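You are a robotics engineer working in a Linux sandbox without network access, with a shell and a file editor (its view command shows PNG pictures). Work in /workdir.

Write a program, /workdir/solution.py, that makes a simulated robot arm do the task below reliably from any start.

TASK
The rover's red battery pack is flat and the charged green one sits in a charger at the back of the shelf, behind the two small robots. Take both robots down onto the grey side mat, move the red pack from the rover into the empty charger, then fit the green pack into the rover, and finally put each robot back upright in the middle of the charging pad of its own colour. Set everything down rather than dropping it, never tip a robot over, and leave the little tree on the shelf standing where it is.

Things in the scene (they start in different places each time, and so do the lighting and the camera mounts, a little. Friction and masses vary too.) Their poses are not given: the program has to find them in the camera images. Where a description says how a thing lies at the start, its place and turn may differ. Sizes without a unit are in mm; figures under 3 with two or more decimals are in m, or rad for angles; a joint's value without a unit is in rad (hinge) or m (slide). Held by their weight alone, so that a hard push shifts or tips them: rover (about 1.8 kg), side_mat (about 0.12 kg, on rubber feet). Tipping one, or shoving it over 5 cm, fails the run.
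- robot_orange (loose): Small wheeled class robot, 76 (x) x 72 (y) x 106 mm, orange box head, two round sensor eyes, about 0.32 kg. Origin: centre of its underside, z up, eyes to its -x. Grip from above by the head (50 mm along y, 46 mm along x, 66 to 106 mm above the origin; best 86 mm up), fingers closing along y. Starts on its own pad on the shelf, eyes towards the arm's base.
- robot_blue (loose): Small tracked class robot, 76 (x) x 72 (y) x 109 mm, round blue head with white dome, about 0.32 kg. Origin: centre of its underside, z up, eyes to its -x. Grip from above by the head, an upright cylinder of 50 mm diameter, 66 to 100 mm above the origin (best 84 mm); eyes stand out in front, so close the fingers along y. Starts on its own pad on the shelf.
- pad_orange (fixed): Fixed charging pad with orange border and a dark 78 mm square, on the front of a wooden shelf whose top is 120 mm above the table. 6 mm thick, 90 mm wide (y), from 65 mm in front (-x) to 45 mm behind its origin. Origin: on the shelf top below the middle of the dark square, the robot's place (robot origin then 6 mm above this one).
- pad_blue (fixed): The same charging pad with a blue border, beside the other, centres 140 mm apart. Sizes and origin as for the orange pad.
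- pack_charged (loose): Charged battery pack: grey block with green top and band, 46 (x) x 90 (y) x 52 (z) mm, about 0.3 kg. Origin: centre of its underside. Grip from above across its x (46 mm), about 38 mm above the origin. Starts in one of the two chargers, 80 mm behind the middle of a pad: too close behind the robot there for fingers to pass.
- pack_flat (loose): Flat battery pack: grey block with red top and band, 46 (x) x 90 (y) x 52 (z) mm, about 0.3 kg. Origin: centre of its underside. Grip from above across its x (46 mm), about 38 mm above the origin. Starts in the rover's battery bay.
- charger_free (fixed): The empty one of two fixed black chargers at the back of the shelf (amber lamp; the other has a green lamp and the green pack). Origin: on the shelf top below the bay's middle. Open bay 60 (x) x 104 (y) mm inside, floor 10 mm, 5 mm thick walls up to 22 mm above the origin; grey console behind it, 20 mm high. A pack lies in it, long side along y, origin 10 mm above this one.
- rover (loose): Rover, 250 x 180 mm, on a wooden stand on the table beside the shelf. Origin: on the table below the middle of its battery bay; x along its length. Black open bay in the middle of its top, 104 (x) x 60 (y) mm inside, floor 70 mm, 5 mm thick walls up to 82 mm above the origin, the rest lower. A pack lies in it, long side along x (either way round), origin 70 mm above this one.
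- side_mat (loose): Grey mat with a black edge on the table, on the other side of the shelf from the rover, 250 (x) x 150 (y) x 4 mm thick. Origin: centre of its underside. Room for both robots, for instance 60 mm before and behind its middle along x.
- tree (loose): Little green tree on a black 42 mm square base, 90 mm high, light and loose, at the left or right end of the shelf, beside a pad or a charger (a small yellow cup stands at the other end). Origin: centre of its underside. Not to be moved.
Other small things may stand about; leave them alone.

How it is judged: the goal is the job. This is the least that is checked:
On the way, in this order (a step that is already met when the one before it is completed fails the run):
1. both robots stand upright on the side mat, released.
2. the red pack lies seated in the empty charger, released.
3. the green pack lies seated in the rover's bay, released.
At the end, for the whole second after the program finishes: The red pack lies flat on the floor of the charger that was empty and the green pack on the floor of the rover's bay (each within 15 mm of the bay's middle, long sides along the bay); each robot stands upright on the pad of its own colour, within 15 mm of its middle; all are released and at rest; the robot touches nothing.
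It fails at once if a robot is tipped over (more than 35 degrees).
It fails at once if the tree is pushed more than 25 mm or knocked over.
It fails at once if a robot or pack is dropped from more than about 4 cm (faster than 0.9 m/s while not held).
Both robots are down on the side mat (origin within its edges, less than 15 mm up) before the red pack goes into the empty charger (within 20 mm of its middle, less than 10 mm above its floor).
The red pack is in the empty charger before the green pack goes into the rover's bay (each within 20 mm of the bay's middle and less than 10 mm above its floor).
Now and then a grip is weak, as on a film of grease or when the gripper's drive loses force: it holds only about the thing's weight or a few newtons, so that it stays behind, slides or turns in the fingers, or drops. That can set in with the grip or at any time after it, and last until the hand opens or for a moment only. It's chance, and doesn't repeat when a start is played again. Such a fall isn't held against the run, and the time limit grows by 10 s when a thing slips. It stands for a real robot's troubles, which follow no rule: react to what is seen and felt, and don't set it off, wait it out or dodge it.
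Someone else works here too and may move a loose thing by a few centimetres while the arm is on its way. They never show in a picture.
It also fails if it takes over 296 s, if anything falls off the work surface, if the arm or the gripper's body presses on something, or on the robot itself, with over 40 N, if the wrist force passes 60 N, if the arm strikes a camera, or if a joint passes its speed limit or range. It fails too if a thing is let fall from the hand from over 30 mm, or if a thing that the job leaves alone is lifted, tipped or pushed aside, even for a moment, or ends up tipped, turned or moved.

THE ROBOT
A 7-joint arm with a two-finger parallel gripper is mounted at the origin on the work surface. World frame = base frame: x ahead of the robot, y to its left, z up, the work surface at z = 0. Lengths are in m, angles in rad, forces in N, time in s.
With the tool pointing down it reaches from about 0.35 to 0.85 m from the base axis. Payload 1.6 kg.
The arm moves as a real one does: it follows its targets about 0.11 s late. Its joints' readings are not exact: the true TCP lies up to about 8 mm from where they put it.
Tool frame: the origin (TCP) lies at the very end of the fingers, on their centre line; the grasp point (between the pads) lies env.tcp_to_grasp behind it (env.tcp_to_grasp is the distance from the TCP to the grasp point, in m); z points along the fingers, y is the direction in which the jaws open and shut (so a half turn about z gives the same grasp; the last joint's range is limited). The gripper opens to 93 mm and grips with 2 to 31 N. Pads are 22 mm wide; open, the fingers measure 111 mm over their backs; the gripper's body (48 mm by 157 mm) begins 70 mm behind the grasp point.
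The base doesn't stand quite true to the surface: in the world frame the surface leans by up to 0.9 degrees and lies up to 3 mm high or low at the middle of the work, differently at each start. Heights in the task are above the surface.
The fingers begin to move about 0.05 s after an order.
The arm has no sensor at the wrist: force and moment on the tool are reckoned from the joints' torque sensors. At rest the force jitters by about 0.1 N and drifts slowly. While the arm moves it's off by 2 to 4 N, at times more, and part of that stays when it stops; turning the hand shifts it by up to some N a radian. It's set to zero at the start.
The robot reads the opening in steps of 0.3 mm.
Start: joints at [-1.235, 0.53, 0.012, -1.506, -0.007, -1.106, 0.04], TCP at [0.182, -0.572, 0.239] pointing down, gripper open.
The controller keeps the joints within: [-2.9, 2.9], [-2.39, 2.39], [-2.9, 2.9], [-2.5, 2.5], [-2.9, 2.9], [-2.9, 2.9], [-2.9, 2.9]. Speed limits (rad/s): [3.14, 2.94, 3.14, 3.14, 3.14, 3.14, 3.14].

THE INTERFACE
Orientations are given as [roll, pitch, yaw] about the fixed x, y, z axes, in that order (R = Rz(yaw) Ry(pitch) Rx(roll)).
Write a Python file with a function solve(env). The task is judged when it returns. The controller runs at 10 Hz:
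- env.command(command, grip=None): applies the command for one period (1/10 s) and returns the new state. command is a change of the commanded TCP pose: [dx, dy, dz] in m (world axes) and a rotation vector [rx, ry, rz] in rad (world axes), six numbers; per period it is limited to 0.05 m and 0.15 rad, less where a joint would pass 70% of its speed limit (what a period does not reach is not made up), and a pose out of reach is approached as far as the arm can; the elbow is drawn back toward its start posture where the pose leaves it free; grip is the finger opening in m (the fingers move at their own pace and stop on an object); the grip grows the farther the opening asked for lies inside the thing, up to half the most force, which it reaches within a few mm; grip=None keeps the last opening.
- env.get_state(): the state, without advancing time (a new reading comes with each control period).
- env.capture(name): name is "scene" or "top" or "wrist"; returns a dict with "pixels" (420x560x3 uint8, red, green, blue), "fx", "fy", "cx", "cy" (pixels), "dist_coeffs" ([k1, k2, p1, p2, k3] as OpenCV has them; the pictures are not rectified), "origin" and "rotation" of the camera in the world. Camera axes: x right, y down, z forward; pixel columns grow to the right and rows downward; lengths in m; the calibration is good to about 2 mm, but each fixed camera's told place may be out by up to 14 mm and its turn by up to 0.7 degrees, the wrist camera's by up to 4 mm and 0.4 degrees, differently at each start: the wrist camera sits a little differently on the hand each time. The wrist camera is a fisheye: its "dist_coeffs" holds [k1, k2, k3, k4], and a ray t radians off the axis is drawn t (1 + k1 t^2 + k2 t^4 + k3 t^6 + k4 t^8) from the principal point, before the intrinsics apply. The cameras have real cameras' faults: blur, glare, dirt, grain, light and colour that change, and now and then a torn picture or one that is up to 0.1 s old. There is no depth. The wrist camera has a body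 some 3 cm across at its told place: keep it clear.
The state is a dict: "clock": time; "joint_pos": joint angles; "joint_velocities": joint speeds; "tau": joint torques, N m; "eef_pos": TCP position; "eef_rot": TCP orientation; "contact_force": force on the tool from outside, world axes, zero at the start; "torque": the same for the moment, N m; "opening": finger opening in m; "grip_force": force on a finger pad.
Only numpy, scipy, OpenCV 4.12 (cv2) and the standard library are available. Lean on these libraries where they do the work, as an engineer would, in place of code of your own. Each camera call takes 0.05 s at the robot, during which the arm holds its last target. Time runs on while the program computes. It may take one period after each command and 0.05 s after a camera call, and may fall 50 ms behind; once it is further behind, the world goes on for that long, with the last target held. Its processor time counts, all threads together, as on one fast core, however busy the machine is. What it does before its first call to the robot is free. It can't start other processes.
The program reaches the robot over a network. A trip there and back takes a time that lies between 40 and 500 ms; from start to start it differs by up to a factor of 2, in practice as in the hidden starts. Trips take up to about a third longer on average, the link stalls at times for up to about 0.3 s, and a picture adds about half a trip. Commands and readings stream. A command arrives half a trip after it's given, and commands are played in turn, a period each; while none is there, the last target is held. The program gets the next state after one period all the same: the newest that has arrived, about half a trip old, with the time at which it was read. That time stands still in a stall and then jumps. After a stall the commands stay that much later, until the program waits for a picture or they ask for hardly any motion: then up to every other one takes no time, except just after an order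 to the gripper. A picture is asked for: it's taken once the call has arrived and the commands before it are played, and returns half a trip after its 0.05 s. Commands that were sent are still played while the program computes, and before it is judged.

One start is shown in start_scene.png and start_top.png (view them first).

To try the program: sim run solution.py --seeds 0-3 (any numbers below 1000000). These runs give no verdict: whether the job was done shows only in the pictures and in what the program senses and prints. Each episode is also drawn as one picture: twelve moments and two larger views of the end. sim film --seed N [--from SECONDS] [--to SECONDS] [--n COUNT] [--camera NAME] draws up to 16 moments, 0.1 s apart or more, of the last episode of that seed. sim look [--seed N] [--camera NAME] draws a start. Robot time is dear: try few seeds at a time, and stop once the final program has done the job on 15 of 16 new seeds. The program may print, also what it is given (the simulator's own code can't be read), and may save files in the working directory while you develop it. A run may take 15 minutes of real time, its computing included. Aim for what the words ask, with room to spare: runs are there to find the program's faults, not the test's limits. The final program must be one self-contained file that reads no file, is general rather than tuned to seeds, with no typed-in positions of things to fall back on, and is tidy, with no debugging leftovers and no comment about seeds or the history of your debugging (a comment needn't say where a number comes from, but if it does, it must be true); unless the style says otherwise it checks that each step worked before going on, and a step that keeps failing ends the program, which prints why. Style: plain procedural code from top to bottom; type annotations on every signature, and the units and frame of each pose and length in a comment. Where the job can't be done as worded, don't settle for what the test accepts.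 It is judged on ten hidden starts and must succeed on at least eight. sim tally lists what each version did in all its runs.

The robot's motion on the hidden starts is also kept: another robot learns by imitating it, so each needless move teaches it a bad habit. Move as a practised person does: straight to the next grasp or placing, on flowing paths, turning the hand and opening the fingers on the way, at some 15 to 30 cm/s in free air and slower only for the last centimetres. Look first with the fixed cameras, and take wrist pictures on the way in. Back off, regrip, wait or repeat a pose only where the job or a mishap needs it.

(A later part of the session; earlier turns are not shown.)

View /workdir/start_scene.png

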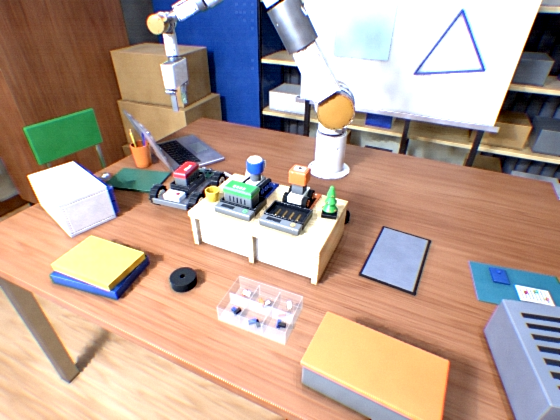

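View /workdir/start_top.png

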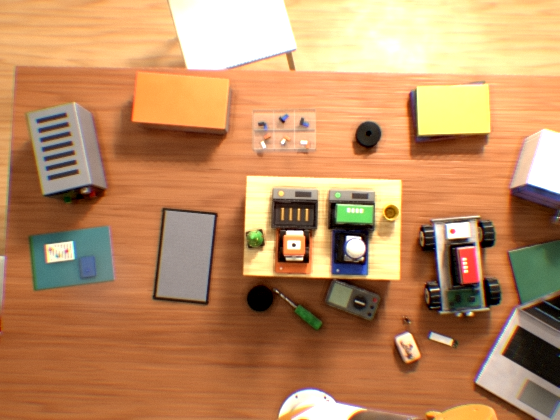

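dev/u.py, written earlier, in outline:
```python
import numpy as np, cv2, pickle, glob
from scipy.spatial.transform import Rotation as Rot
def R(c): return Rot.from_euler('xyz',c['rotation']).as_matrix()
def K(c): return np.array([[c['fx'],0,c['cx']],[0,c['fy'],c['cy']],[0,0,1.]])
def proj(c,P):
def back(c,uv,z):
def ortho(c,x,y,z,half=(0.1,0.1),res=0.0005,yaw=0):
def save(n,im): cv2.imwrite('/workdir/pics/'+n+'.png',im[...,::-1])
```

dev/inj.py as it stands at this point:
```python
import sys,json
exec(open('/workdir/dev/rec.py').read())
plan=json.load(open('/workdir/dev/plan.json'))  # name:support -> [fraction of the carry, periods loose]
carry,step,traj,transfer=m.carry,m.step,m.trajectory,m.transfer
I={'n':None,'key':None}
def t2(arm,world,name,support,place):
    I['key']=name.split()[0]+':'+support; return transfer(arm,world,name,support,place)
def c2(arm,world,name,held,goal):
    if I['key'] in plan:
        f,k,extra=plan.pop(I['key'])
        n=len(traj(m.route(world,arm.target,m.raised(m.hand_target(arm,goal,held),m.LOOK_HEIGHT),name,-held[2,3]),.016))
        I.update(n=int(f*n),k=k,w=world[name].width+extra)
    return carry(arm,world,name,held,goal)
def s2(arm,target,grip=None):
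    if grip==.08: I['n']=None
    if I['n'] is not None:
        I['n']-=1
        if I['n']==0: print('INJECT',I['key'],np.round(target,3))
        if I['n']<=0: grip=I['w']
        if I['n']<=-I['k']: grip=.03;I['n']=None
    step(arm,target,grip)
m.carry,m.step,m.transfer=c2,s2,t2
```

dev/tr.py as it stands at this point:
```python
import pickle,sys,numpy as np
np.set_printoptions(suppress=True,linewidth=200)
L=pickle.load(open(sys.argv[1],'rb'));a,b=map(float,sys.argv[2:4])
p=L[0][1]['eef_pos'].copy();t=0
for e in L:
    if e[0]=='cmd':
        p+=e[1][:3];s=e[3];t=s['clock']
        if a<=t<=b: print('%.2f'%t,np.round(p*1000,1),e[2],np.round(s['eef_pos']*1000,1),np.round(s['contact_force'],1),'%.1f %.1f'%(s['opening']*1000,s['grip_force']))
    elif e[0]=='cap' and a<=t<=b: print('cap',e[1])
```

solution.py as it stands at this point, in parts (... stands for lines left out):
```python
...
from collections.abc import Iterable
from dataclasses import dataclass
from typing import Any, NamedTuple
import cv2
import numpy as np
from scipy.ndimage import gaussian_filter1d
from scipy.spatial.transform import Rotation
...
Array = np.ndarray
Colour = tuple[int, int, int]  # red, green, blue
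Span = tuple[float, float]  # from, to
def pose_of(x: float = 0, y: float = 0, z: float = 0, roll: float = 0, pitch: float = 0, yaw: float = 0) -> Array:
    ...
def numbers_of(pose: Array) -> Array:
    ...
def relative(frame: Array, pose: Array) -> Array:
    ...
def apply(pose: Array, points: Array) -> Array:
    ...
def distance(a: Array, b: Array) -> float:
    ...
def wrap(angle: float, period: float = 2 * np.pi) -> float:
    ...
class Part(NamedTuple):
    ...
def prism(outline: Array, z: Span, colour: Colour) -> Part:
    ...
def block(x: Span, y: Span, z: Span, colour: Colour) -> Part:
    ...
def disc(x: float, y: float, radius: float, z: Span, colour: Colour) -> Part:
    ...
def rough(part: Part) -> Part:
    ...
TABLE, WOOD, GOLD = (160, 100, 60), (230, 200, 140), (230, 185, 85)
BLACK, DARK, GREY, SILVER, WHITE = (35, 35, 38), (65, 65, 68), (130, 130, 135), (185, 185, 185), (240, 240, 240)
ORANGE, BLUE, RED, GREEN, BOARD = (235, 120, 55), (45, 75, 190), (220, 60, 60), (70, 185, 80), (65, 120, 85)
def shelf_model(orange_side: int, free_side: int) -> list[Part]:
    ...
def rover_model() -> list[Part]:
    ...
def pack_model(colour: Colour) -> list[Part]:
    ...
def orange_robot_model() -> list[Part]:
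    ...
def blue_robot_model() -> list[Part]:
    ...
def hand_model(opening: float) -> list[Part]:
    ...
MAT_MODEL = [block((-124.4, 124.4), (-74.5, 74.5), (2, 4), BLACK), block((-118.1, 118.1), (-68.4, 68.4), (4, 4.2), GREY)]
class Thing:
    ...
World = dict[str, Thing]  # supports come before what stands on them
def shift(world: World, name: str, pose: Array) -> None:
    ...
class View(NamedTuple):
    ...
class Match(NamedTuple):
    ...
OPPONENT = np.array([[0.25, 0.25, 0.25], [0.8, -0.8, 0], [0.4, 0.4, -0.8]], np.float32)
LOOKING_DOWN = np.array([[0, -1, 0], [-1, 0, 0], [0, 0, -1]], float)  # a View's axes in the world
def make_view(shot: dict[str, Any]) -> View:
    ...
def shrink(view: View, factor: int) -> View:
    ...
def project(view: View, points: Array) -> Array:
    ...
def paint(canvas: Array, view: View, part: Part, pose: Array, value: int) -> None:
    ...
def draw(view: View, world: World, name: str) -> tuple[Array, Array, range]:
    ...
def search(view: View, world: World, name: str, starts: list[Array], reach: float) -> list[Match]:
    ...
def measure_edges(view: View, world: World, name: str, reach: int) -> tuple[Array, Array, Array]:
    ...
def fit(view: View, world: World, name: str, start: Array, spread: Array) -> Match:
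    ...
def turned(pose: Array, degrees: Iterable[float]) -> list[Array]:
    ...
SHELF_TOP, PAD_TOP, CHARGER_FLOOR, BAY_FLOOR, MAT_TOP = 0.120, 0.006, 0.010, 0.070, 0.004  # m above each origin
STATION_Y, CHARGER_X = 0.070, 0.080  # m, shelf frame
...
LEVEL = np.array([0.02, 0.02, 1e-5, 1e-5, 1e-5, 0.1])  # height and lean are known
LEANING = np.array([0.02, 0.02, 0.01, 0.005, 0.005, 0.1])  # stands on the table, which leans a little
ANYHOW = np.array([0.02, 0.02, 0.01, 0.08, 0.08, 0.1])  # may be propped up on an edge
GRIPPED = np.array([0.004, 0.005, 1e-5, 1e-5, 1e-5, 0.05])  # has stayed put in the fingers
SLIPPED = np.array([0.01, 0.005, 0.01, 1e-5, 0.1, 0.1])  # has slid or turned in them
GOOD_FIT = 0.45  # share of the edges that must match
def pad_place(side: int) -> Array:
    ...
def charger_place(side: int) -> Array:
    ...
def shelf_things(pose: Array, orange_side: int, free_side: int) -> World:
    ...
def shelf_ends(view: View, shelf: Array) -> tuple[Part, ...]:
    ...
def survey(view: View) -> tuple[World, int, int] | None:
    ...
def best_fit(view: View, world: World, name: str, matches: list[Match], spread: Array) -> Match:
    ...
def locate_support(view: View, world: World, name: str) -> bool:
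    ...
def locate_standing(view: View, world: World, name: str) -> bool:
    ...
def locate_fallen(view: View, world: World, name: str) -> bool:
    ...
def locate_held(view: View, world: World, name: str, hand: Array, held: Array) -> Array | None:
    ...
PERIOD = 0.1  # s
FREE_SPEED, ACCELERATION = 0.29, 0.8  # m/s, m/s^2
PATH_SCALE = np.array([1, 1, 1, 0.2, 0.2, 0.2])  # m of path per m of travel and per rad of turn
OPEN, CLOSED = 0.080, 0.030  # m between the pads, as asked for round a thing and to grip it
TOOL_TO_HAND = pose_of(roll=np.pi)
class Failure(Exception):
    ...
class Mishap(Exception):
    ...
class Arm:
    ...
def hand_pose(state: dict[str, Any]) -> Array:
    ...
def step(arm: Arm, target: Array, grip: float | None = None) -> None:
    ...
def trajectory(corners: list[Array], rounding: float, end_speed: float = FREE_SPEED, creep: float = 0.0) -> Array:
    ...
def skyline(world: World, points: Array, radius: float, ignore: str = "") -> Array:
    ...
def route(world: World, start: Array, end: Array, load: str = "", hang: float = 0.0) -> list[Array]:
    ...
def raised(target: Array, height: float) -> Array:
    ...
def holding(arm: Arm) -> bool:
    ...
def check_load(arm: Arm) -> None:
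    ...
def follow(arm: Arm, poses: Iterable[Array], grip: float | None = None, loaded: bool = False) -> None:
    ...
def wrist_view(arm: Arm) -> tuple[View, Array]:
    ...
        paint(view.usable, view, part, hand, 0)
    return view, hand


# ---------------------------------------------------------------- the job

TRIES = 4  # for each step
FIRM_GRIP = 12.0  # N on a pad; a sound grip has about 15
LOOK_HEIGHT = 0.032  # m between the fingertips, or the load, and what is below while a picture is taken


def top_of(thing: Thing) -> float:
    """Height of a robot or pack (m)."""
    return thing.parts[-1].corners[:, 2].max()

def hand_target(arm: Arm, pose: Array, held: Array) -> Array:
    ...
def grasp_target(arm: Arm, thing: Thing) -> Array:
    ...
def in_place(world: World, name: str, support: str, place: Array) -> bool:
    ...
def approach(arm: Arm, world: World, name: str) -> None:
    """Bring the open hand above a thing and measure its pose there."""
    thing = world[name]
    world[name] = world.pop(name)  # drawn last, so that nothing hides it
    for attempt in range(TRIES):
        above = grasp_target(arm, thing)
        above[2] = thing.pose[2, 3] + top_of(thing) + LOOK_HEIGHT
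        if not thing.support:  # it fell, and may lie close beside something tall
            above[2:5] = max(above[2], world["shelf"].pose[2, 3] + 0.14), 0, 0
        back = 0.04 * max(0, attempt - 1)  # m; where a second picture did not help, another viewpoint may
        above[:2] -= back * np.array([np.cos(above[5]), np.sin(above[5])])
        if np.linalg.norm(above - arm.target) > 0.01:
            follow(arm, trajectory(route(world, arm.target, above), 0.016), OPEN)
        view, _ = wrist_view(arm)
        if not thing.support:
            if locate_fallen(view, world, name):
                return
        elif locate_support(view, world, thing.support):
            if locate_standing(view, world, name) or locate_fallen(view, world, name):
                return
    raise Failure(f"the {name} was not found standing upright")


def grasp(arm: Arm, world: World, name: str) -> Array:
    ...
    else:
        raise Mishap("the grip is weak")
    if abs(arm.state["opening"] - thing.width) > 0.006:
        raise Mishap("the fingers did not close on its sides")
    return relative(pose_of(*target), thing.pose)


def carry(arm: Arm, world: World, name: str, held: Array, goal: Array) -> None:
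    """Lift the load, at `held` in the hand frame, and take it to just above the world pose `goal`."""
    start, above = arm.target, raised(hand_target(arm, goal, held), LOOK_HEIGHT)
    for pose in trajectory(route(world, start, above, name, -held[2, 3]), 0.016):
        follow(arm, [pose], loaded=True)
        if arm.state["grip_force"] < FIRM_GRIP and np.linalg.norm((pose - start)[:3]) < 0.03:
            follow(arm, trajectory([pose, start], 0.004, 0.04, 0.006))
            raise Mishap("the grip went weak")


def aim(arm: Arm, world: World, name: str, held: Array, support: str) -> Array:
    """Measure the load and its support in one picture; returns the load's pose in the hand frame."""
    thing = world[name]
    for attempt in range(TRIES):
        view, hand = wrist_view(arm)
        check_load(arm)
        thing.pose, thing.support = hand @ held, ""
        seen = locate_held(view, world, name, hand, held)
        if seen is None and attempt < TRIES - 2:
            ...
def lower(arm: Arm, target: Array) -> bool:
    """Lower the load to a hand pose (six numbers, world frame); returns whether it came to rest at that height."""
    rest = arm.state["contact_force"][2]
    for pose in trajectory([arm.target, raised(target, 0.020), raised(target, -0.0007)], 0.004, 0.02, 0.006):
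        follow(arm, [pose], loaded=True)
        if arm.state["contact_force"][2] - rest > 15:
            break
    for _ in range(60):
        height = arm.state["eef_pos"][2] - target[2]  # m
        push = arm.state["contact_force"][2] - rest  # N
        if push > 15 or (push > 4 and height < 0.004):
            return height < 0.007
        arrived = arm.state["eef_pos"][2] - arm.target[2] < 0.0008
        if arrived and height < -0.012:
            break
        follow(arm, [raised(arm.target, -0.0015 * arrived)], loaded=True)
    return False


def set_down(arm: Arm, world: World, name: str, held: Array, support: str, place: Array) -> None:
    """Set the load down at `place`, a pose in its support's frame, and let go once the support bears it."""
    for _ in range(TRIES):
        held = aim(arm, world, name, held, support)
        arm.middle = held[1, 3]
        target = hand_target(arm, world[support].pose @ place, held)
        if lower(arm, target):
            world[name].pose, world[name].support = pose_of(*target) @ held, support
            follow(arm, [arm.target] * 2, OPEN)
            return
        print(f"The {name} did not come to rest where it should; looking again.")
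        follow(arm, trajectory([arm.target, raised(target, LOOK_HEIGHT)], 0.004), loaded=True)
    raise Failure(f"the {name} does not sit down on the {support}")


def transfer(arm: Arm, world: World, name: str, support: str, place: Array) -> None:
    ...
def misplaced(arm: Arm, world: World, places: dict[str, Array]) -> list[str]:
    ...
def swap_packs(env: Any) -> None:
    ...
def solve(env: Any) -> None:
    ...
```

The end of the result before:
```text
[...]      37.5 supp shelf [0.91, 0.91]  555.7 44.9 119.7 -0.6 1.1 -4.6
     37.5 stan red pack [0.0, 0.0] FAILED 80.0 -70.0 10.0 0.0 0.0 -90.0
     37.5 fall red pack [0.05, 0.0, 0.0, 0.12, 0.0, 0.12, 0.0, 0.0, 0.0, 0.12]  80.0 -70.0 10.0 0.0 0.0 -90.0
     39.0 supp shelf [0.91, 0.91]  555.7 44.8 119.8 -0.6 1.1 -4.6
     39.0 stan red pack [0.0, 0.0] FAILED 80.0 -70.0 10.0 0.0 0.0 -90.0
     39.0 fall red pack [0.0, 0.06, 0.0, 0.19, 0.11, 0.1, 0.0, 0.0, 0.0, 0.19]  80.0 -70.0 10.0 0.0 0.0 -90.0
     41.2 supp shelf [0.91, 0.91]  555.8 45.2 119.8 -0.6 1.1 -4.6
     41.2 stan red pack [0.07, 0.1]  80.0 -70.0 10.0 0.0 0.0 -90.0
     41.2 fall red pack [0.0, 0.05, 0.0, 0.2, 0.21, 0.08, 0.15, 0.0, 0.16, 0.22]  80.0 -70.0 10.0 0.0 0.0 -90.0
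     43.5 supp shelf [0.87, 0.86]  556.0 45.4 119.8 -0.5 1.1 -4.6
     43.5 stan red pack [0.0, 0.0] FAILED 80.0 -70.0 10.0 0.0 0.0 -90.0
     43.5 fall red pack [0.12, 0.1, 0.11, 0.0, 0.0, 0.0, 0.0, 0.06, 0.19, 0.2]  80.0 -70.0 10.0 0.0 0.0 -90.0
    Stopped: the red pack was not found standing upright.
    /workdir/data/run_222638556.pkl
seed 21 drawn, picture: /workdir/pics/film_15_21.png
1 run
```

```bash
cd /workdir/dev; python3 -c "
from u import *
L=pickle.load(open('../data/run_222638556.pkl','rb'))
im=[e[2]['pixels'] for e in L if e[0]=='cap' and e[1]=='wrist'][-4:]
save('a',cv2.resize(np.hstack([im[0],im[3]]),None,fx=1.5,fy=1.5))"
```

View /workdir/pics/a.png

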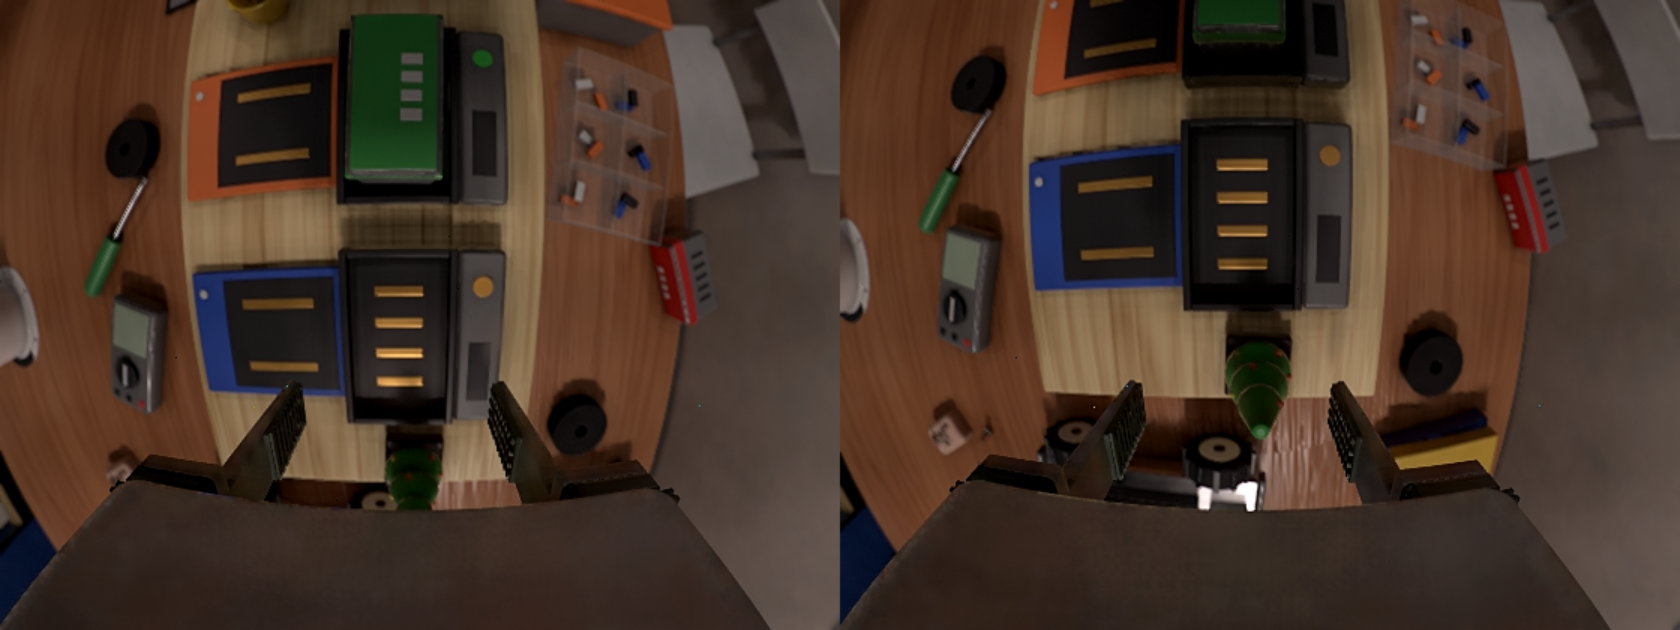

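```bash
cd /workdir/dev; python3 - <<'E'
exec(open('ed.py').read())
cut('        if not thing.support:  # it fell','        if np.linalg.norm(above','''        back = 0.04 * max(0, attempt - 1)  # m; where a second picture did not help, another viewpoint may
        above[:2] -= back * np.array([np.cos(above[5]), np.sin(above[5])])
        if back or not thing.support:  # something tall may stand here: stay above the robots' heads and the tree
            above[2:5] = max(above[2], world["shelf"].pose[2, 3] + 0.14), 0, 0
''')
done()
E
cd ..; echo '{"red:shelf":[0.94,2,0.003],"green:rover":[0.17,2,0.003],"blue:shelf":[0.93,2,0.003],"orange:shelf":[0.17,2,0.003]}' > dev/plan.json; sim run dev/inj.py --seeds 22
```

```text
seed 22: stopped at 41.92 s: the force at the wrist passed 60 N (41.92 s, 2.08 s of it while the program computed)
  peaks (forces smoothed over 0.04 s; joint_speed as a share of its limit): {'wrist_N': 60.75, 'joint_speed': 0.2}
  printed:
      5.2 supp shelf [0.69, 0.71]  544.6 0.1 115.2 -0.4 0.6 0.8
      5.2 stan orange robot [0.93, 0.93]  -1.0 73.0 6.0 -0.0 0.0 2.2
      9.9 held orange robot [0.52, 0.81, 0.81]  0.7 -0.1 -78.8 0.0 0.2 -0.0
      9.9 supp mat [0.99, 0.99, 0.99]  507.6 389.2 -6.7 0.0 0.0 2.4
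     14.7 supp shelf [0.85, 0.85]  544.6 1.2 115.1 -0.5 0.7 0.7
     14.7 stan blue robot [0.9, 0.89]  0.0 -69.8 6.0 0.0 -0.0 -3.1
     19.7 held blue robot [0.65, 0.71, 0.73, 0.77, 0.75, 0.7, 0.72, 0.72]  0.2 0.1 -72.5 0.0 -0.0 0.6
     19.7 supp mat [0.97, 0.97, 0.97]  507.8 388.4 -5.9 -0.0 0.1 2.5
     25.4 supp rover [0.62, 0.62, 0.61]  503.3 -352.4 -3.2 -0.2 0.6 2.1
     25.4 stan red pack [0.9, 0.91]  3.3 0.9 70.0 -0.0 0.0 -1.0
    INJECT red:shelf [0.624 0.071 0.184 0.012 0.009 1.579]
    The red pack: it slipped out of the fingers; trying again.
     32.2 supp shelf [0.79, 0.8]  544.9 0.0 115.3 -0.5 0.8 0.7
     32.2 stan red pack [0.96, 0.95]  78.3 64.5 9.9 0.0 -0.0 86.9
     34.2 supp shelf [0.88, 0.88]  545.3 0.8 115.5 -0.2 0.8 0.7
     34.2 stan green pack [0.77, 0.79]  81.6 -67.2 10.0 0.0 -0.0 -90.3
    INJECT green:rover [ 0.628 -0.066  0.2    0.014  0.003  1.572]
    The green pack: it slipped out of the fingers; trying again.
     38.8 supp shelf [0.88, 0.88]  545.3 0.7 115.5 -0.2 0.8 0.7
     38.8 stan green pack [0.78, 0.78]  85.8 -67.2 10.1 0.0 -0.0 -91.0
    /workdir/data/run_222719905.pkl
seed 22 drawn, picture: /workdir/pics/film_16_22.png
1 run
```

```bash
cd /workdir/dev; python3 tr.py ../data/run_222719905.pkl 35 42; cd ..; sim film --seed 22 --from 40.2 --to 41.9 --n 12 --camera wrist
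```

```text
35.05 [626.5 -68.4 208.4] 0.08 [626.3 -68.8 210.7] [ 3.3  1.5 -0.1] 79.9 0.0
35.14 [627.6 -67.  200.6] 0.08 [626.4 -68.8 210.7] [3.  1.2 0.1] 79.9 0.0
35.26 [628.7 -65.4 185.4] 0.08 [626.4 -68.8 210.7] [3.2 1.2 0.3] 79.9 0.0
35.36 [628.6 -65.3 170. ] 0.08 [626.4 -68.8 210.7] [3.3 1.2 0.4] 79.9 0.0
35.46 [628.5 -65.3 161.2] 0.08 [626.3 -68.9 210.2] [1.8 1.2 0. ] 79.9 0.0
35.55 [628.4 -65.3 155.1] 0.08 [627.9 -68.7 207.7] [2.2 0.9 0.7] 79.9 0.0
35.64 [628.3 -65.3 151.5] 0.08 [629.4 -67.5 199.3] [2.8 1.  2.4] 79.9 0.0
35.74 [628.3 -65.3 151. ] 0.08 [629.2 -65.9 183.3] [3.8 1.4 1.8] 79.9 0.0
35.77 [628.3 -65.3 151. ] 0.03 [628.9 -65.7 179. ] [ 1.4  0.9 -0. ] 79.9 0.0
35.87 [628.3 -65.3 151. ] 0.03 [627.5 -65.5 164.9] [ 2.6 -0.2 -0.2] 79.9 0.0
35.96 [628.3 -65.3 151. ] 0.03 [627.6 -65.6 157.9] [2.6 1.6 0.7] 79.9 0.0
36.15 [628.3 -65.3 151. ] 0.03 [628.4 -65.6 152.5] [2.3 1.6 1.1] 79.9 0.0
36.23 [628.3 -65.3 151. ] 0.03 [628.4 -65.6 152.2] [2.3 1.6 1.1] 73.5 0.0
36.31 [628.3 -65.3 151. ] 0.03 [628.3 -65.6 152.1] [2.  0.6 0.5] 52.2 0.0
36.41 [628.3 -65.3 151. ] 0.03 [628.3 -65.6 152.1] [3.1 0.9 1.4] 46.1 15.5
36.56 [628.3 -65.3 152.7] None [628.3 -65.6 152.1] [1.7 1.4 3.9] 46.1 15.5
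36.62 [628.3 -65.3 160.7] None [628.3 -65.6 152.1] [1.3 1.4 4.8] 46.1 15.5
36.73 [628.3 -65.4 176.7] None [628.3 -65.6 152.1] [0.7 1.5 6. ] 46.1 15.5
36.86 [627.8 -66.4 200.4] 0.049 [628.3 -65.6 152.1] [0.6 1.4 5.9] 46.1 15.5
36.96 [626.2 -70.2 226.3] 0.049 [628.3 -65.6 152.1] [ 3.5  0.  -1.7] 46.1 15.5
36.98 [623.7 -76.1 245. ] 0.03 [628.1 -65.6 152.2] [ 3.   1.1 -2.5] 46.1 15.5
37.07 [619.  -86.8 252.9] None [626.4 -65.3 154.3] [ 1.7  0.8 -2.9] 46.1 15.5
37.24 [ 612.1 -102.8  254. ] None [627.4 -65.7 180.7] [ 0.6  1.6 -0.1] 48.2 0.0
37.36 [ 604.  -121.5  254. ] None [627.9 -66.9 210.4] [1.7 2.  0.1] 48.8 0.0
37.43 [ 595.8 -140.5  254. ] None [627.3 -69.8 229.2] [1.4 0.1 0.8] 40.6 0.0
37.55 [ 595.8 -140.5  254. ] 0.08 [624.5 -78.  249.5] [ 2.4  1.6 -0.3] 30.8 0.0
37.65 [ 595.8 -140.5  254. ] 0.08 [619.  -90.4 255.5] [2.8 2.8 0.8] 30.2 0.0
37.73 [ 596.3 -139.4  253.6] 0.08 [ 612.8 -104.3  256.2] [1.7 2.9 1.4] 29.9 0.0
37.86 [ 598.5 -134.3  251.6] 0.08 [ 602.2 -127.9  255.6] [2.2 1.3 2.4] 29.9 0.0
37.94 [ 602.9 -124.2  247.7] 0.08 [ 596.8 -140.2  255.8] [ 0.6 -1.   0.8] 40.3 0.0
38.04 [ 609.4 -109.1  241.9] 0.08 [ 596.1 -141.7  255.5] [2.5 1.4 2.1] 67.4 0.0
38.15 [617.  -91.5 235. ] 0.08 [ 596.8 -139.2  254.8] [ 2.4 -0.4  0.3] 78.7 0.0
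38.24 [623.2 -77.1 226.8] 0.08 [ 597.4 -137.8  254.2] [ 1.7 -0.7  1.7] 79.9 0.0
38.34 [626.7 -69.2 216.9] 0.08 [ 599.7 -133.1  252.4] [ 1.5 -2.6  1.7] 79.9 0.0
38.43 [628.  -65.9 210.9] 0.08 [ 604.  -123.1  248.5] [ 1.2 -1.6  0.7] 79.9 0.0
38.53 [628.3 -65.3 209.7] 0.08 [ 610.6 -107.7  242.5] [ 1.7 -1.2  0.5] 79.9 0.0
38.65 [628.3 -65.3 209.7] None [619.1 -87.7 233.9] [ 0.9 -0.1  0.7] 79.9 0.0
38.75 [628.3 -65.3 209.7] None [624.7 -74.3 225.1] [-0.5  0.7  1. ] 79.9 0.0
cap wrist
39.58 [628.7 -65.3 208.1] 0.08 [628.2 -65.7 210.3] [2.5 1.1 1.1] 79.9 0.0
39.67 [630.7 -65.2 200.4] 0.08 [628.3 -65.7 210.3] [2.3 1.6 0.5] 79.9 0.0
39.77 [632.8 -65.1 185.3] 0.08 [628.3 -65.7 210.4] [2.2 1.6 0.3] 79.9 0.0
39.85 [632.8 -65.2 170. ] 0.08 [628.3 -65.6 210.4] [ 2.1  0.9 -0. ] 79.9 0.0
39.95 [632.7 -65.2 161.2] 0.08 [628.8 -65.5 210.2] [2.7 0.9 0.6] 79.9 0.0
40.01 [632.6 -65.3 155.2] 0.08 [629.7 -65.6 209.1] [1.4 0.2 3. ] 79.9 0.0
40.11 [632.6 -65.3 151.5] 0.08 [632.6 -65.7 202. ] [2.  2.2 1.9] 79.9 0.0
40.27 [632.5 -65.3 151.1] 0.08 [633.  -65.4 181.4] [2.  1.5 1.6] 79.9 0.0
40.27 [632.5 -65.3 151.1] 0.03 [633.  -65.4 181.4] [2.  1.5 1.6] 79.9 0.0
40.42 [632.5 -65.3 151.1] 0.03 [632.2 -65.5 163.7] [2.8 1.1 1.4] 79.9 0.0
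40.52 [632.5 -65.3 151.1] 0.03 [632.2 -65.5 157. ] [2.3 1.7 1.1] 79.9 0.0
40.68 [632.5 -65.3 151.1] 0.03 [632.5 -65.6 152.3] [2.1 0.5 0.3] 79.9 0.0
40.78 [632.5 -65.3 151.1] 0.03 [632.7 -65.6 152.1] [ 3.1  0.6 -0.4] 69.8 0.0
40.91 [632.5 -65.3 151.1] 0.03 [632.6 -65.6 152.1] [ 3.3  0.7 -0.8] 46.1 15.5
41.01 [632.5 -65.3 152.8] None [632.6 -65.6 152.1] [3.6 1.  0.7] 46.1 15.5
41.11 [632.5 -65.3 160.8] None [632.6 -65.6 152.1] [3.9 1.  1.2] 46.1 12.1
41.21 [632.5 -65.3 176.8] None [632.6 -65.6 151.9] [3.5 1.3 1.3] 46.1 11.9
41.22 [632.5 -65.3 175.1] None [632.6 -65.6 151.9] [3.5 1.3 1.4] 46.1 11.9
41.31 [632.5 -65.3 167.5] None [632.6 -65.6 151.8] [3.1 0.7 2.1] 46.1 11.9
41.51 [632.5 -65.3 158.5] None [631.5 -65.4 155.2] [ 2.3  1.7 -2.3] 46.1 11.9
41.61 [632.5 -65.3 153.7] None [631.4 -65.6 166.6] [ 2.8  0.6 -1.7] 46.1 11.9
41.69 [632.5 -65.3 151.3] None [633.2 -65.8 176.6] [1.8 1.2 3.2] 43.9 5.8
picture: /workdir/pics/part_2_22.png
```

View /workdir/pics/part_2_22.png

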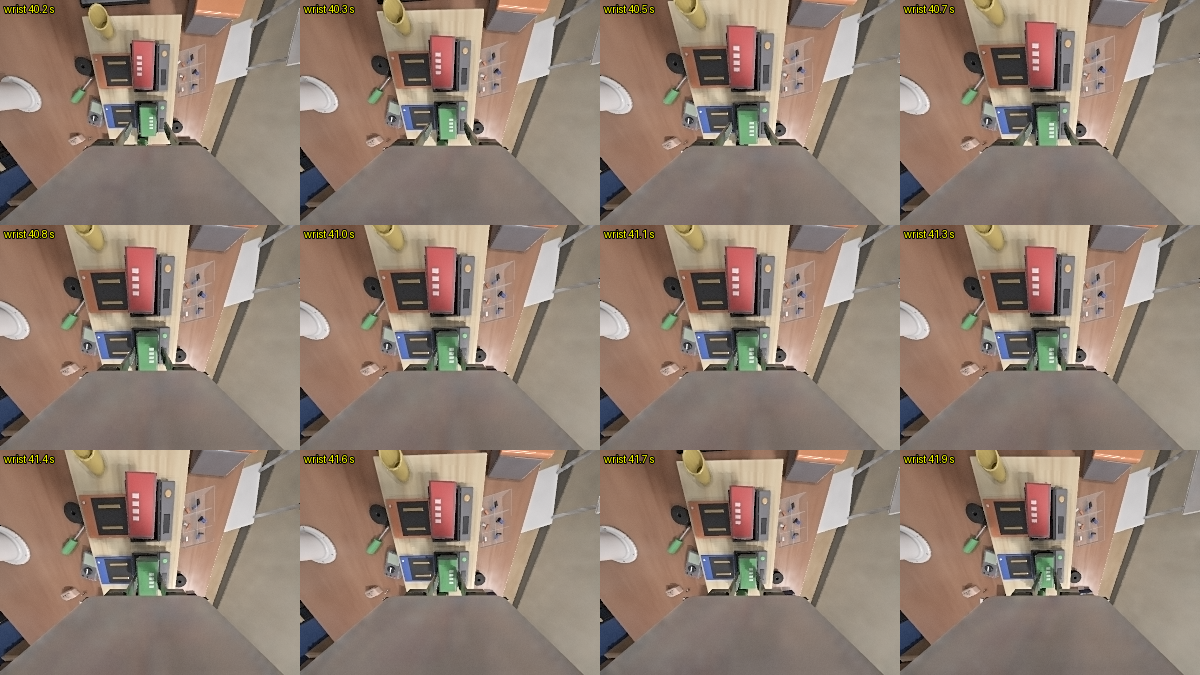

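```bash
cd /workdir/dev; python3 - <<'E'
exec(open('ed.py').read())
cut('def carry','def aim','''def carry(arm: Arm, world: World, name: str, held: Array, goal: Array) -> None:
    """Lift the load, at `held` in the hand frame, and take it to just above the world pose `goal`."""
    # It stops so low that, should it slide down there, it lands while still between the fingers.
    overlap = top_of(world[name]) + held[2, 3]  # m from the fingertips up to its top
    start, above = arm.target, raised(hand_target(arm, goal, held), 0.75 * overlap)
    for pose in trajectory(route(world, start, above, name, -held[2, 3]), 0.016):
        follow(arm, [pose], loaded=True)
        # Going back down is safe only while the fingers cannot yet have slid off and shut above it.
        if arm.state["grip_force"] < FIRM_GRIP and np.linalg.norm((pose - start)[:3]) < 0.012:
            follow(arm, trajectory([pose, raised(start, 0.001)], 0.004, 0.04, 0.006))
            raise Mishap("the grip went weak")


''')
r('FIRM_GRIP = 12.0  # N on a pad; a sound grip has about 15','FIRM_GRIP = 14.0  # N on a pad; a sound grip has 15.5')
r('LOOK_HEIGHT = 0.032  # m between the fingertips, or the load, and what is below while a picture is taken','LOOK_HEIGHT = 0.032  # m from the fingertips down to a thing\'s top while it is looked at')
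r('raised(target, 0.020), raised(target, -0.0007)','raised(target, 0.018), raised(target, -0.0007)')
r('raised(target, LOOK_HEIGHT)], 0.004)','raised(target, 0.020)], 0.004)')
done()
E
sed -n '/^# -* the scene/,$p' ../solution.py
```

```text
# ---------------------------------------------------------------- the scene

SHELF_TOP, PAD_TOP, CHARGER_FLOOR, BAY_FLOOR, MAT_TOP = 0.120, 0.006, 0.010, 0.070, 0.004  # m above each origin
STATION_Y, CHARGER_X = 0.070, 0.080  # m, shelf frame

# Spreads for fit(): x, y, z (m), then roll, pitch, yaw (rad), in the thing's frame.
LEVEL = np.array([0.02, 0.02, 1e-5, 1e-5, 1e-5, 0.1])  # height and lean are known
LEANING = np.array([0.02, 0.02, 0.01, 0.005, 0.005, 0.1])  # stands on the table, which leans a little
ANYHOW = np.array([0.02, 0.02, 0.01, 0.08, 0.08, 0.1])  # may be propped up on an edge
GRIPPED = np.array([0.004, 0.005, 1e-5, 1e-5, 1e-5, 0.05])  # has stayed put in the fingers
SLIPPED = np.array([0.01, 0.005, 0.01, 1e-5, 0.1, 0.1])  # has slid or turned in them
GOOD_FIT = 0.45  # share of the edges that must match


def pad_place(side: int) -> Array:
    """Pose of a robot on a pad, shelf frame."""
    return pose_of(0, side * STATION_Y, PAD_TOP)


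def charger_place(side: int) -> Array:
    """Pose of a pack in a charger, shelf frame."""
    return pose_of(CHARGER_X, side * STATION_Y, CHARGER_FLOOR, yaw=-np.pi / 2)


def shelf_things(pose: Array, orange_side: int, free_side: int) -> World:
    """The shelf at this world pose, with what stands on it at the start."""
    return {"shelf": Thing(shelf_model(orange_side, free_side), pose),
            "green pack": Thing(pack_model(GREEN), pose @ charger_place(-free_side), "shelf", 0.038, 0.046),
            "orange robot": Thing(orange_robot_model(), pose @ pad_place(orange_side), "shelf", 0.086, 0.050),
            "blue robot": Thing(blue_robot_model(), pose @ pad_place(-orange_side), "shelf", 0.084, 0.050)}


def shelf_ends(view: View, shelf: Array) -> tuple[Part, ...]:
    """Room to leave for the tree and the cup, given the shelf's world pose; in doubt, either end may hold the tree."""
    green = {}
    for side in (1, -1):
        spots = np.array([[x, side * y, 40] for x in range(-40, 130, 3) for y in (155, 165, 175)]) / 1000  # shelf frame
        column, row = np.round(project(view, apply(shelf, spots))).astype(int).T
        green[side] = max(0, -np.percentile(view.image[row, column, 1], 4))
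    return tuple(block((-30, 110), (165 * side - 30, 165 * side + 30),
                       (0, 50 if green[-side] > green[side] + 15 else 90), GREEN) for side in (1, -1))


def survey(view: View) -> tuple[World, int, int] | None:
    """Find everything in the top camera's view; also returns the sides of the orange pad and the free charger."""
    coarse = shrink(view, 2)
    pose = pose_of(*view.origin[:2], SHELF_TOP)
    layouts = {(orange, free): shelf_things(pose, orange, free) for orange in (1, -1) for free in (1, -1)}
    for picture, angles, reach in ((shrink(view, 3), [0], 0.45), (coarse, range(-15, 16, 3), 0.03), (view, [0], 0.01)):
        matches = {sides: search(picture, things, "shelf", turned(pose, angles), reach)[0]
                   for sides, things in layouts.items()}
        sides = max(matches, key=lambda key: matches[key].score)
        pose = matches[sides].pose
    world = {"mat": Thing(MAT_MODEL, np.eye(4)), "rover": Thing(rover_model(), np.eye(4)),
             "red pack": Thing(pack_model(RED), pose_of(z=BAY_FLOOR), "rover", 0.038, 0.046), **layouts[sides]}
    shift(world, "shelf", pose)

    ends = [pose @ pose_of(0, side * 0.36, -SHELF_TOP) for side in (1, -1)]  # the table at either end of the shelf
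    angles = [half_turn + angle for half_turn in (0, 180) for angle in range(-18, 19, 6)]
    rovers = [search(coarse, world, "rover", turned(end, angles), 0.16)[0] for end in ends]
    rover_end = int(rovers[1].score > rovers[0].score)
    mat = search(coarse, world, "mat", turned(ends[1 - rover_end], range(-18, 19, 3)), 0.16)[0]
    for name, match in (("shelf", matches[sides]), ("rover", rovers[rover_end]), ("mat", mat)):
        if match.score < 0.45:
            return None
        shift(world, name, fit(view, world, name, match.pose, LEVEL).pose)
    world["shelf"].keep_out = shelf_ends(view, world["shelf"].pose)
    return world, *sides


def best_fit(view: View, world: World, name: str, matches: list[Match], spread: Array) -> Match:
    """The best result of fit() from the poses of several matches."""
    return max((fit(view, world, name, match.pose, spread) for match in matches),
               key=lambda match: match.score, default=Match(0.0, world[name].pose))


def locate_support(view: View, world: World, name: str) -> bool:
    """Update the shelf, rover or mat from a wrist view; returns whether it was recognised."""
    thing, coarse = world[name], shrink(view, 3)
    starts = turned(thing.pose, [0] if name == "shelf" else range(-18, 19, 6))
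    for pattern in (world, {name: Thing(thing.parts, thing.pose)}):  # then bare: what is on it may have been moved
        match = best_fit(view, world, name, search(coarse, pattern, name, starts, 0.065)[:2], LEANING)
        if name == "mat" and match.score < 0.88:  # its long edges alone match anywhere along it
            slid = [Match(0.0, match.pose @ pose_of(x)) for x in np.arange(-0.09, 0.091, 0.01)]
            match = best_fit(view, world, name, slid, LEANING)
        share, pose = fit(view, world, name, match.pose, LEANING)
        if share > GOOD_FIT:
            break
    else:
        return False
    if not any(other.seen_closely for other in world.values()):  # the top camera's error is common to all
        error = pose_of(*(pose - thing.pose)[:3, 3])
        for other in ("shelf", "rover", "mat"):
            shift(world, other, error @ world[other].pose)
    shift(world, name, pose)
    thing.seen_closely = True
    return True


def locate_standing(view: View, world: World, name: str) -> bool:
    """Update a robot or pack that stands on its support, near where it was; returns whether it was recognised."""
    thing = world[name]
    angles = [0, -12, 12, 180] if name.endswith("pack") else [0, -12, 12]
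    matches = search(shrink(view, 2), world, name, turned(thing.pose, angles), 0.06)
    share, pose = best_fit(view, world, name, matches[:1], LEVEL)
    propped_share, propped = fit(view, world, name, pose, ANYHOW)
    if propped_share > share + (0.15 if distance(pose, thing.pose) < 0.010 else 0.03):  # on a pad's or bay's edge
        share, pose = propped_share, propped
    if share > GOOD_FIT:
        thing.pose = pose
    return share > GOOD_FIT


def locate_fallen(view: View, world: World, name: str) -> bool:
    """Look for a robot or pack at any turn, on any level, well around where it is thought to be."""
    thing = world[name]
    levels = (world["mat"].pose[2, 3], world["rover"].pose[2, 3] + BAY_FLOOR, world["shelf"].pose[2, 3] + CHARGER_FLOOR)
    coarse, matches = shrink(view, 3), []
    for z in levels:  # twice, as a thing looks different from where it is found
        for near in search(coarse, world, name, turned(pose_of(*thing.pose[:2, 3], z), range(0, 180, 20)), 0.13)[:1]:
            matches += search(coarse, world, name, turned(near.pose, range(0, 360, 12)), 0.03)[:3]
    share, pose = fit(view, world, name, best_fit(view, world, name, matches, ANYHOW).pose, ANYHOW)
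    found = share > GOOD_FIT + 0.1 and pose[2, 2] > np.cos(0.5)
    if found:
        thing.pose = pose
    return found


def locate_held(view: View, world: World, name: str, hand: Array, held: Array) -> Array | None:
    """Pose in the hand frame of the thing that is carried, given the hand's world pose and the expected `held`."""
    tight = fit(view, world, name, hand @ held, GRIPPED)
    loose = fit(view, world, name, tight.pose, SLIPPED)
    if loose.score < 0.75:
        starts = [hand @ pose_of(z=-slide, pitch=pitch) @ held
                  for slide in (0.004, 0.011, 0.018) for pitch in (-0.4, -0.2, 0, 0.2, 0.4)]
        matches = search(shrink(view, 2), world, name, starts, 0.015)
        loose = best_fit(view, world, name, [loose, *matches[:4]], SLIPPED)
    loose = fit(view, world, name, loose.pose, SLIPPED)
    change = numbers_of(relative(tight.pose, loose.pose))
    match = tight if np.all(np.abs(change[[0, 2, 4]]) < (0.003, 0.003, 0.05)) else loose
    return relative(hand, match.pose) if loose.score > GOOD_FIT else None


# ---------------------------------------------------------------- moving the arm

PERIOD = 0.1  # s
FREE_SPEED, ACCELERATION = 0.29, 0.8  # m/s, m/s^2
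PATH_SCALE = np.array([1, 1, 1, 0.2, 0.2, 0.2])  # m of path per m of travel and per rad of turn
OPEN, CLOSED = 0.080, 0.030  # m between the pads, as asked for round a thing and to grip it
TOOL_TO_HAND = pose_of(roll=np.pi)


class Failure(Exception):
    """A step that keeps failing; the message says why."""


class Mishap(Exception):
    """A grip that failed or was lost, and can be tried again."""


@dataclass
class Arm:
    """The link to the robot and what was last sent and read over it."""
    env: Any
    state: dict[str, Any]
    target: Array  # commanded hand pose as numbers_of() gives it, world frame
    camera: Array  # the wrist camera's told pose, hand frame
    middle: float = 0.0  # m, hand frame: the y at which that camera sees a gripped thing


def hand_pose(state: dict[str, Any]) -> Array:
    """The hand's world pose according to a reading."""
    return pose_of(*state["eef_pos"], *state["eef_rot"]) @ TOOL_TO_HAND


def step(arm: Arm, target: Array, grip: float | None = None) -> None:
    """Command a hand pose (six numbers, world frame) and an opening (m) for one period."""
    turn = Rotation.from_euler("xyz", target[3:]) * Rotation.from_euler("xyz", arm.target[3:]).inv()
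    arm.state = arm.env.command([*(target - arm.target)[:3], *turn.as_rotvec()], grip)
    arm.target = target


def trajectory(corners: list[Array], rounding: float, end_speed: float = FREE_SPEED, creep: float = 0.0) -> Array:
    """One hand pose per period along a path through `corners` (six numbers each, world frame).

    Corners are rounded over about `rounding` (m); the last `creep` (m) go at `end_speed` (m/s).
    """
    points = np.array(corners) * PATH_SCALE
    along = np.r_[0, np.cumsum(np.linalg.norm(np.diff(points, axis=0), axis=1) + 1e-6)]
    grid = np.linspace(0, along[-1], int(along[-1] / 0.001) + 4)
    path = np.stack([np.interp(grid, along, column) for column in points.T], axis=1)
    padded = np.pad(path, ((len(path), len(path)), (0, 0)), "reflect", reflect_type="odd")
    path = gaussian_filter1d(padded, min(rounding / grid[1], len(path) / 5), axis=0)[len(path):-len(path)]
    along = np.r_[0, np.cumsum(np.linalg.norm(np.diff(path, axis=0), axis=1) + 1e-9)]
    bend = np.linalg.norm(np.gradient(np.gradient(path, along, axis=0), along, axis=0), axis=1)  # 1/m
    limit = np.minimum(FREE_SPEED, np.sqrt(1.5 * ACCELERATION / (bend + 1e-6)))
    limit[along > along[-1] - creep] = end_speed
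    limit[[0, -1]] = 0
    speed = np.sqrt(np.min(limit ** 2 + 2 * ACCELERATION * np.abs(along[:, None] - along), axis=1))
    clock = np.r_[0, np.cumsum(2 * np.diff(along) / (speed[1:] + speed[:-1]))]
    ticks = PERIOD * np.arange(np.ceil(clock[-1] / PERIOD) + 1)
    reached = np.mean([np.interp(ticks + lead, clock, along) for lead in (0, PERIOD / 2, PERIOD)], axis=0)
    return np.stack([np.interp(reached, along, column) for column in path.T], axis=1) / PATH_SCALE


def skyline(world: World, points: Array, radius: float, ignore: str = "") -> Array:
    """World z (m) of the tallest thing within `radius` (m) of each point (m, world frame), leaving one thing out."""
    tops = np.full(len(points), world["mat"].pose[2, 3])
    for name, thing in world.items():
        if name == ignore:
            continue
        local = apply(np.linalg.inv(thing.pose), points)[:, :2]
        for corners in [np.vstack([part.corners for part in thing.parts]), *(part.corners for part in thing.keep_out)]:
            low, high = corners.min(axis=0), corners.max(axis=0)
            near = np.linalg.norm(local - np.clip(local, low[:2], high[:2]), axis=1) < radius
            tops[near] = np.maximum(tops[near], thing.pose[2, 3] + high[2])
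    return tops


def route(world: World, start: Array, end: Array, load: str = "", hang: float = 0.0) -> list[Array]:
    """Corners of the lowest arch from one hand pose to another (six numbers, world frame) that clears everything.

    `load` names the thing in the hand, which reaches `hang` (m) below the TCP.
    """
    share = np.linspace(0, 1, 60)
    line = start + share[:, None] * (end - start)
    line[:, 2] = np.maximum(line[:, 2], skyline(world, line[:, :3], 0.062, load) + hang + 0.022)
    if load:  # straight up first: fingers that slip off must not drag it sideways
        line[0, 2] = max(line[0, 2], start[2] + 0.05)
    arch = [0]
    while arch[-1] < len(line) - 1:
        here = arch[-1]
        slope = (line[here + 1:, 2] - line[here, 2]) / (share[here + 1:] - share[here])
        arch.append(here + 1 + int(np.argmax(slope)))
    return [start, *line[arch], end]


def raised(target: Array, height: float) -> Array:
    """A hand pose (six numbers, world frame), `height` (m) higher."""
    return target + np.array([0, 0, height, 0, 0, 0])


def holding(arm: Arm) -> bool:
    """Whether there is something between the pads."""
    return arm.state["opening"] > 0.042


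def check_load(arm: Arm) -> None:
    """Raise Mishap if the fingers have closed on nothing."""
    if not holding(arm):
        raise Mishap("it slipped out of the fingers")


def follow(arm: Arm, poses: Iterable[Array], grip: float | None = None, loaded: bool = False) -> None:
    """Command hand poses (six numbers, world frame), a period each; if `loaded`, watch that the load stays."""
    for target in poses:
        step(arm, target, grip)
        if loaded:
            check_load(arm)


def wrist_view(arm: Arm) -> tuple[View, Array]:
    """Take a wrist picture; returns it and the hand's world pose at that moment."""
    for _ in range(2):  # the arm lags its targets, and a picture may be a period old
        step(arm, arm.target)
    shot = arm.env.capture("wrist")
    arm.state = arm.env.get_state()
    hand = pose_of(*shot["origin"], *shot["rotation"]) @ np.linalg.inv(arm.camera)
    view = make_view(shot)
    for part in hand_model(arm.state["opening"]):
        paint(view.usable, view, part, hand, 0)
    return view, hand


# ---------------------------------------------------------------- the job

TRIES = 4  # for each step
FIRM_GRIP = 14.0  # N on a pad; a sound grip has 15.5
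LOOK_HEIGHT = 0.032  # m from the fingertips down to a thing's top while it is looked at


def top_of(thing: Thing) -> float:
    """Height of a robot or pack (m)."""
    return thing.parts[-1].corners[:, 2].max()


def hand_target(arm: Arm, pose: Array, held: Array) -> Array:
    """Hand pose (six numbers, world frame) for a thing at the world pose `pose` and at `held` in the hand frame.

    Things are the same either way round, so this takes the way that turns the last joint least.
    """
    twist = arm.target[5] - np.arctan2(arm.target[1], arm.target[0])
    options = []
    for way in turned(pose, (0, 180)):
        target = numbers_of(way @ np.linalg.inv(held))
        bearing = np.arctan2(target[1], target[0])
        target[5] = bearing + wrap(target[5] - bearing)
        options.append((abs(target[5] - bearing - twist) + 10 * (abs(target[5] - bearing) > 2.4), target))
    return min(options, key=lambda option: option[0])[1]


def grasp_target(arm: Arm, thing: Thing) -> Array:
    """Hand pose (six numbers, world frame) at which to close on a thing."""
    return hand_target(arm, thing.pose, pose_of(0, arm.middle, arm.env.tcp_to_grasp - thing.grip_height))


def in_place(world: World, name: str, support: str, place: Array) -> bool:
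    """Whether a thing is believed to rest at `place`, a pose in its support's frame."""
    error = numbers_of(relative(world[support].pose @ place, world[name].pose))
    return bool(np.hypot(*error[:2]) < (0.025 if support == "mat" else 0.010) and abs(error[2]) < 0.005
                and np.hypot(*error[3:5]) < 0.1 and abs(wrap(error[5], np.pi)) < 0.25)


def approach(arm: Arm, world: World, name: str) -> None:
    """Bring the open hand above a thing and measure its pose there."""
    thing = world[name]
    world[name] = world.pop(name)  # drawn last, so that nothing hides it
    for attempt in range(TRIES):
        above = grasp_target(arm, thing)
        above[2] = thing.pose[2, 3] + top_of(thing) + LOOK_HEIGHT
        back = 0.04 * max(0, attempt - 1)  # m; where a second picture did not help, another viewpoint may
        above[:2] -= back * np.array([np.cos(above[5]), np.sin(above[5])])
        if back or not thing.support:  # something tall may stand here: stay above the robots' heads and the tree
            above[2:5] = max(above[2], world["shelf"].pose[2, 3] + 0.14), 0, 0
        if np.linalg.norm(above - arm.target) > 0.01:
            follow(arm, trajectory(route(world, arm.target, above), 0.016), OPEN)
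        view, _ = wrist_view(arm)
        if not thing.support:
            if locate_fallen(view, world, name):
                return
        elif locate_support(view, world, thing.support):
            if locate_standing(view, world, name) or locate_fallen(view, world, name):
                return
    raise Failure(f"the {name} was not found standing upright")


def grasp(arm: Arm, world: World, name: str) -> Array:
    """Lower the hand round a thing and close it; returns the thing's pose in the hand frame."""
    thing = world[name]
    target = grasp_target(arm, thing)
    body = np.array([[x, y, 0.080] for x in (-0.024, 0.024) for y in np.linspace(-0.079, 0.079, 9)])  # m, hand frame
    body = apply(pose_of(*target), body)
    if np.any(skyline(world, body, 0.003, name) > body[:, 2] + 0.02):
        raise Failure(f"the {name} lies where the gripper has no room")
    entry = numbers_of(pose_of(*target) @ pose_of(z=top_of(thing) - thing.grip_height + 0.025))
    entry[5] = target[5]
    rest = arm.state["contact_force"][2]
    for pose in trajectory([arm.target, entry, target], 0.007, 0.06, 0.012):
        step(arm, pose, OPEN)
        if arm.state["contact_force"][2] - rest > 15:
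            raise Mishap("the fingers met something on the way down")
    for _ in range(20):
        step(arm, target, CLOSED)
        if arm.state["grip_force"] > FIRM_GRIP or not holding(arm):
            break
    else:
        raise Mishap("the grip is weak")
    if abs(arm.state["opening"] - thing.width) > 0.006:
        raise Mishap("the fingers did not close on its sides")
    return relative(pose_of(*target), thing.pose)


def carry(arm: Arm, world: World, name: str, held: Array, goal: Array) -> None:
    """Lift the load, at `held` in the hand frame, and take it to just above the world pose `goal`."""
    # It stops so low that, should it slide down there, it lands while still between the fingers.
    overlap = top_of(world[name]) + held[2, 3]  # m from the fingertips up to its top
    start, above = arm.target, raised(hand_target(arm, goal, held), 0.75 * overlap)
    for pose in trajectory(route(world, start, above, name, -held[2, 3]), 0.016):
        follow(arm, [pose], loaded=True)
        # Going back down is safe only while the fingers cannot yet have slid off and shut above it.
        if arm.state["grip_force"] < FIRM_GRIP and np.linalg.norm((pose - start)[:3]) < 0.012:
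            follow(arm, trajectory([pose, raised(start, 0.001)], 0.004, 0.04, 0.006))
            raise Mishap("the grip went weak")


def aim(arm: Arm, world: World, name: str, held: Array, support: str) -> Array:
    """Measure the load and its support in one picture; returns the load's pose in the hand frame."""
    thing = world[name]
    for attempt in range(TRIES):
        view, hand = wrist_view(arm)
        check_load(arm)
        thing.pose, thing.support = hand @ held, ""
        seen = locate_held(view, world, name, hand, held)
        if seen is None and attempt < TRIES - 2:
            continue
        if seen is None:
            print(f"The {name} is felt but not recognised in the hand; going by how it was gripped.")
            seen = held
        thing.pose = hand @ seen
        for part in thing.parts:
            paint(view.usable, view, part, thing.pose, 0)
        if locate_support(view, world, support):
            return seen
    raise Failure(f"the {support} was not recognised below the {name}")


def lower(arm: Arm, target: Array) -> bool:
    """Lower the load to a hand pose (six numbers, world frame); returns whether it came to rest at that height."""
    rest = arm.state["contact_force"][2]
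    for pose in trajectory([arm.target, raised(target, 0.018), raised(target, -0.0007)], 0.004, 0.02, 0.006):
        follow(arm, [pose], loaded=True)
        if arm.state["contact_force"][2] - rest > 15:
            break
    for _ in range(60):
        height = arm.state["eef_pos"][2] - target[2]  # m
        push = arm.state["contact_force"][2] - rest  # N
        if push > 15 or (push > 4 and height < 0.004):
            return height < 0.007
        arrived = arm.state["eef_pos"][2] - arm.target[2] < 0.0008
        if arrived and height < -0.012:
            break
        follow(arm, [raised(arm.target, -0.0015 * arrived)], loaded=True)
    return False


def set_down(arm: Arm, world: World, name: str, held: Array, support: str, place: Array) -> None:
    """Set the load down at `place`, a pose in its support's frame, and let go once the support bears it."""
    for _ in range(TRIES):
        held = aim(arm, world, name, held, support)
        arm.middle = held[1, 3]
        target = hand_target(arm, world[support].pose @ place, held)
        if lower(arm, target):
            world[name].pose, world[name].support = pose_of(*target) @ held, support
            follow(arm, [arm.target] * 2, OPEN)
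            return
        print(f"The {name} did not come to rest where it should; looking again.")
        follow(arm, trajectory([arm.target, raised(target, 0.020)], 0.004), loaded=True)
    raise Failure(f"the {name} does not sit down on the {support}")


def transfer(arm: Arm, world: World, name: str, support: str, place: Array) -> None:
    """Move a thing to `place`, a pose in its support's frame, starting afresh after a mishap."""
    thing = world[name]
    for _ in range(TRIES):
        approach(arm, world, name)
        if in_place(world, name, support, place):
            thing.support = support
            return
        origin = thing.pose, thing.support
        try:
            held = grasp(arm, world, name)
            carry(arm, world, name, held, world[support].pose @ place)
            set_down(arm, world, name, held, support, place)
            return
        except Mishap as mishap:
            print(f"The {name}: {mishap}; trying again.")
            hand = hand_pose(arm.state)
            thing.pose, thing.support = pose_of(*hand[:2, 3], origin[0][2, 3], yaw=arm.target[5]), ""
            for pose, below in (origin, (world[support].pose @ place, support)):
                if distance(hand, pose) < 0.03:
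                    thing.pose, thing.support = pose, below
            follow(arm, [arm.target] * 2, OPEN)
    raise Failure(f"the {name} could not be moved to the {support}")


def misplaced(arm: Arm, world: World, places: dict[str, Array]) -> list[str]:
    """Lift the hand clear and name those things that are not seen at their places (poses in the shelf frame)."""
    follow(arm, trajectory([arm.target, raised(arm.target, 0.08)], 0.01), OPEN)
    for _ in range(TRIES):
        view, _ = wrist_view(arm)
        if locate_support(view, world, "shelf"):
            return [name for name, place in places.items()
                    if not (locate_standing(view, world, name) and in_place(world, name, "shelf", place))]
    raise Failure("the shelf was not recognised in the last check")


def swap_packs(env: Any) -> None:
    """Do the whole job, or raise Failure."""
    state = env.get_state()
    shot = env.capture("wrist")
    camera = relative(hand_pose(state), pose_of(*shot["origin"], *shot["rotation"]))
    arm = Arm(env, state, numbers_of(hand_pose(state)), camera)
    for _ in range(TRIES):
        found = survey(make_view(env.capture("top")))
        if found:
            break
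    else:
        raise Failure("the shelf, rover and mat were not all found in the top camera's picture")
    world, orange_side, free_side = found

    # The robot nearer the mat leaves first and returns last, so neither is carried over the other.
    mat_side = 1 if relative(world["shelf"].pose, world["mat"].pose)[1, 3] > 0 else -1
    near, far = ("orange robot", "blue robot") if orange_side == mat_side else ("blue robot", "orange robot")
    places = {far: pad_place(-mat_side), near: pad_place(mat_side), "red pack": charger_place(free_side)}
    transfer(arm, world, near, "mat", pose_of(0.06, 0, MAT_TOP))
    transfer(arm, world, far, "mat", pose_of(-0.06, 0, MAT_TOP))
    transfer(arm, world, "red pack", "shelf", places["red pack"])
    transfer(arm, world, "green pack", "rover", pose_of(z=BAY_FLOOR))
    transfer(arm, world, far, "shelf", places[far])
    transfer(arm, world, near, "shelf", places[near])

    wrong = misplaced(arm, world, places)
    if "red pack" in wrong:
        raise Failure("the red pack is not seen seated in its charger")
    for name in wrong:
        transfer(arm, world, name, "shelf", places[name])
        if misplaced(arm, world, {name: places[name]}):
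            raise Failure(f"the {name} does not stay on its pad")


def solve(env: Any) -> None:
    """Entry point."""
    try:
        swap_packs(env)
        print("Done.")
    except Failure as failure:
        print(f"Stopped: {failure}.")
```

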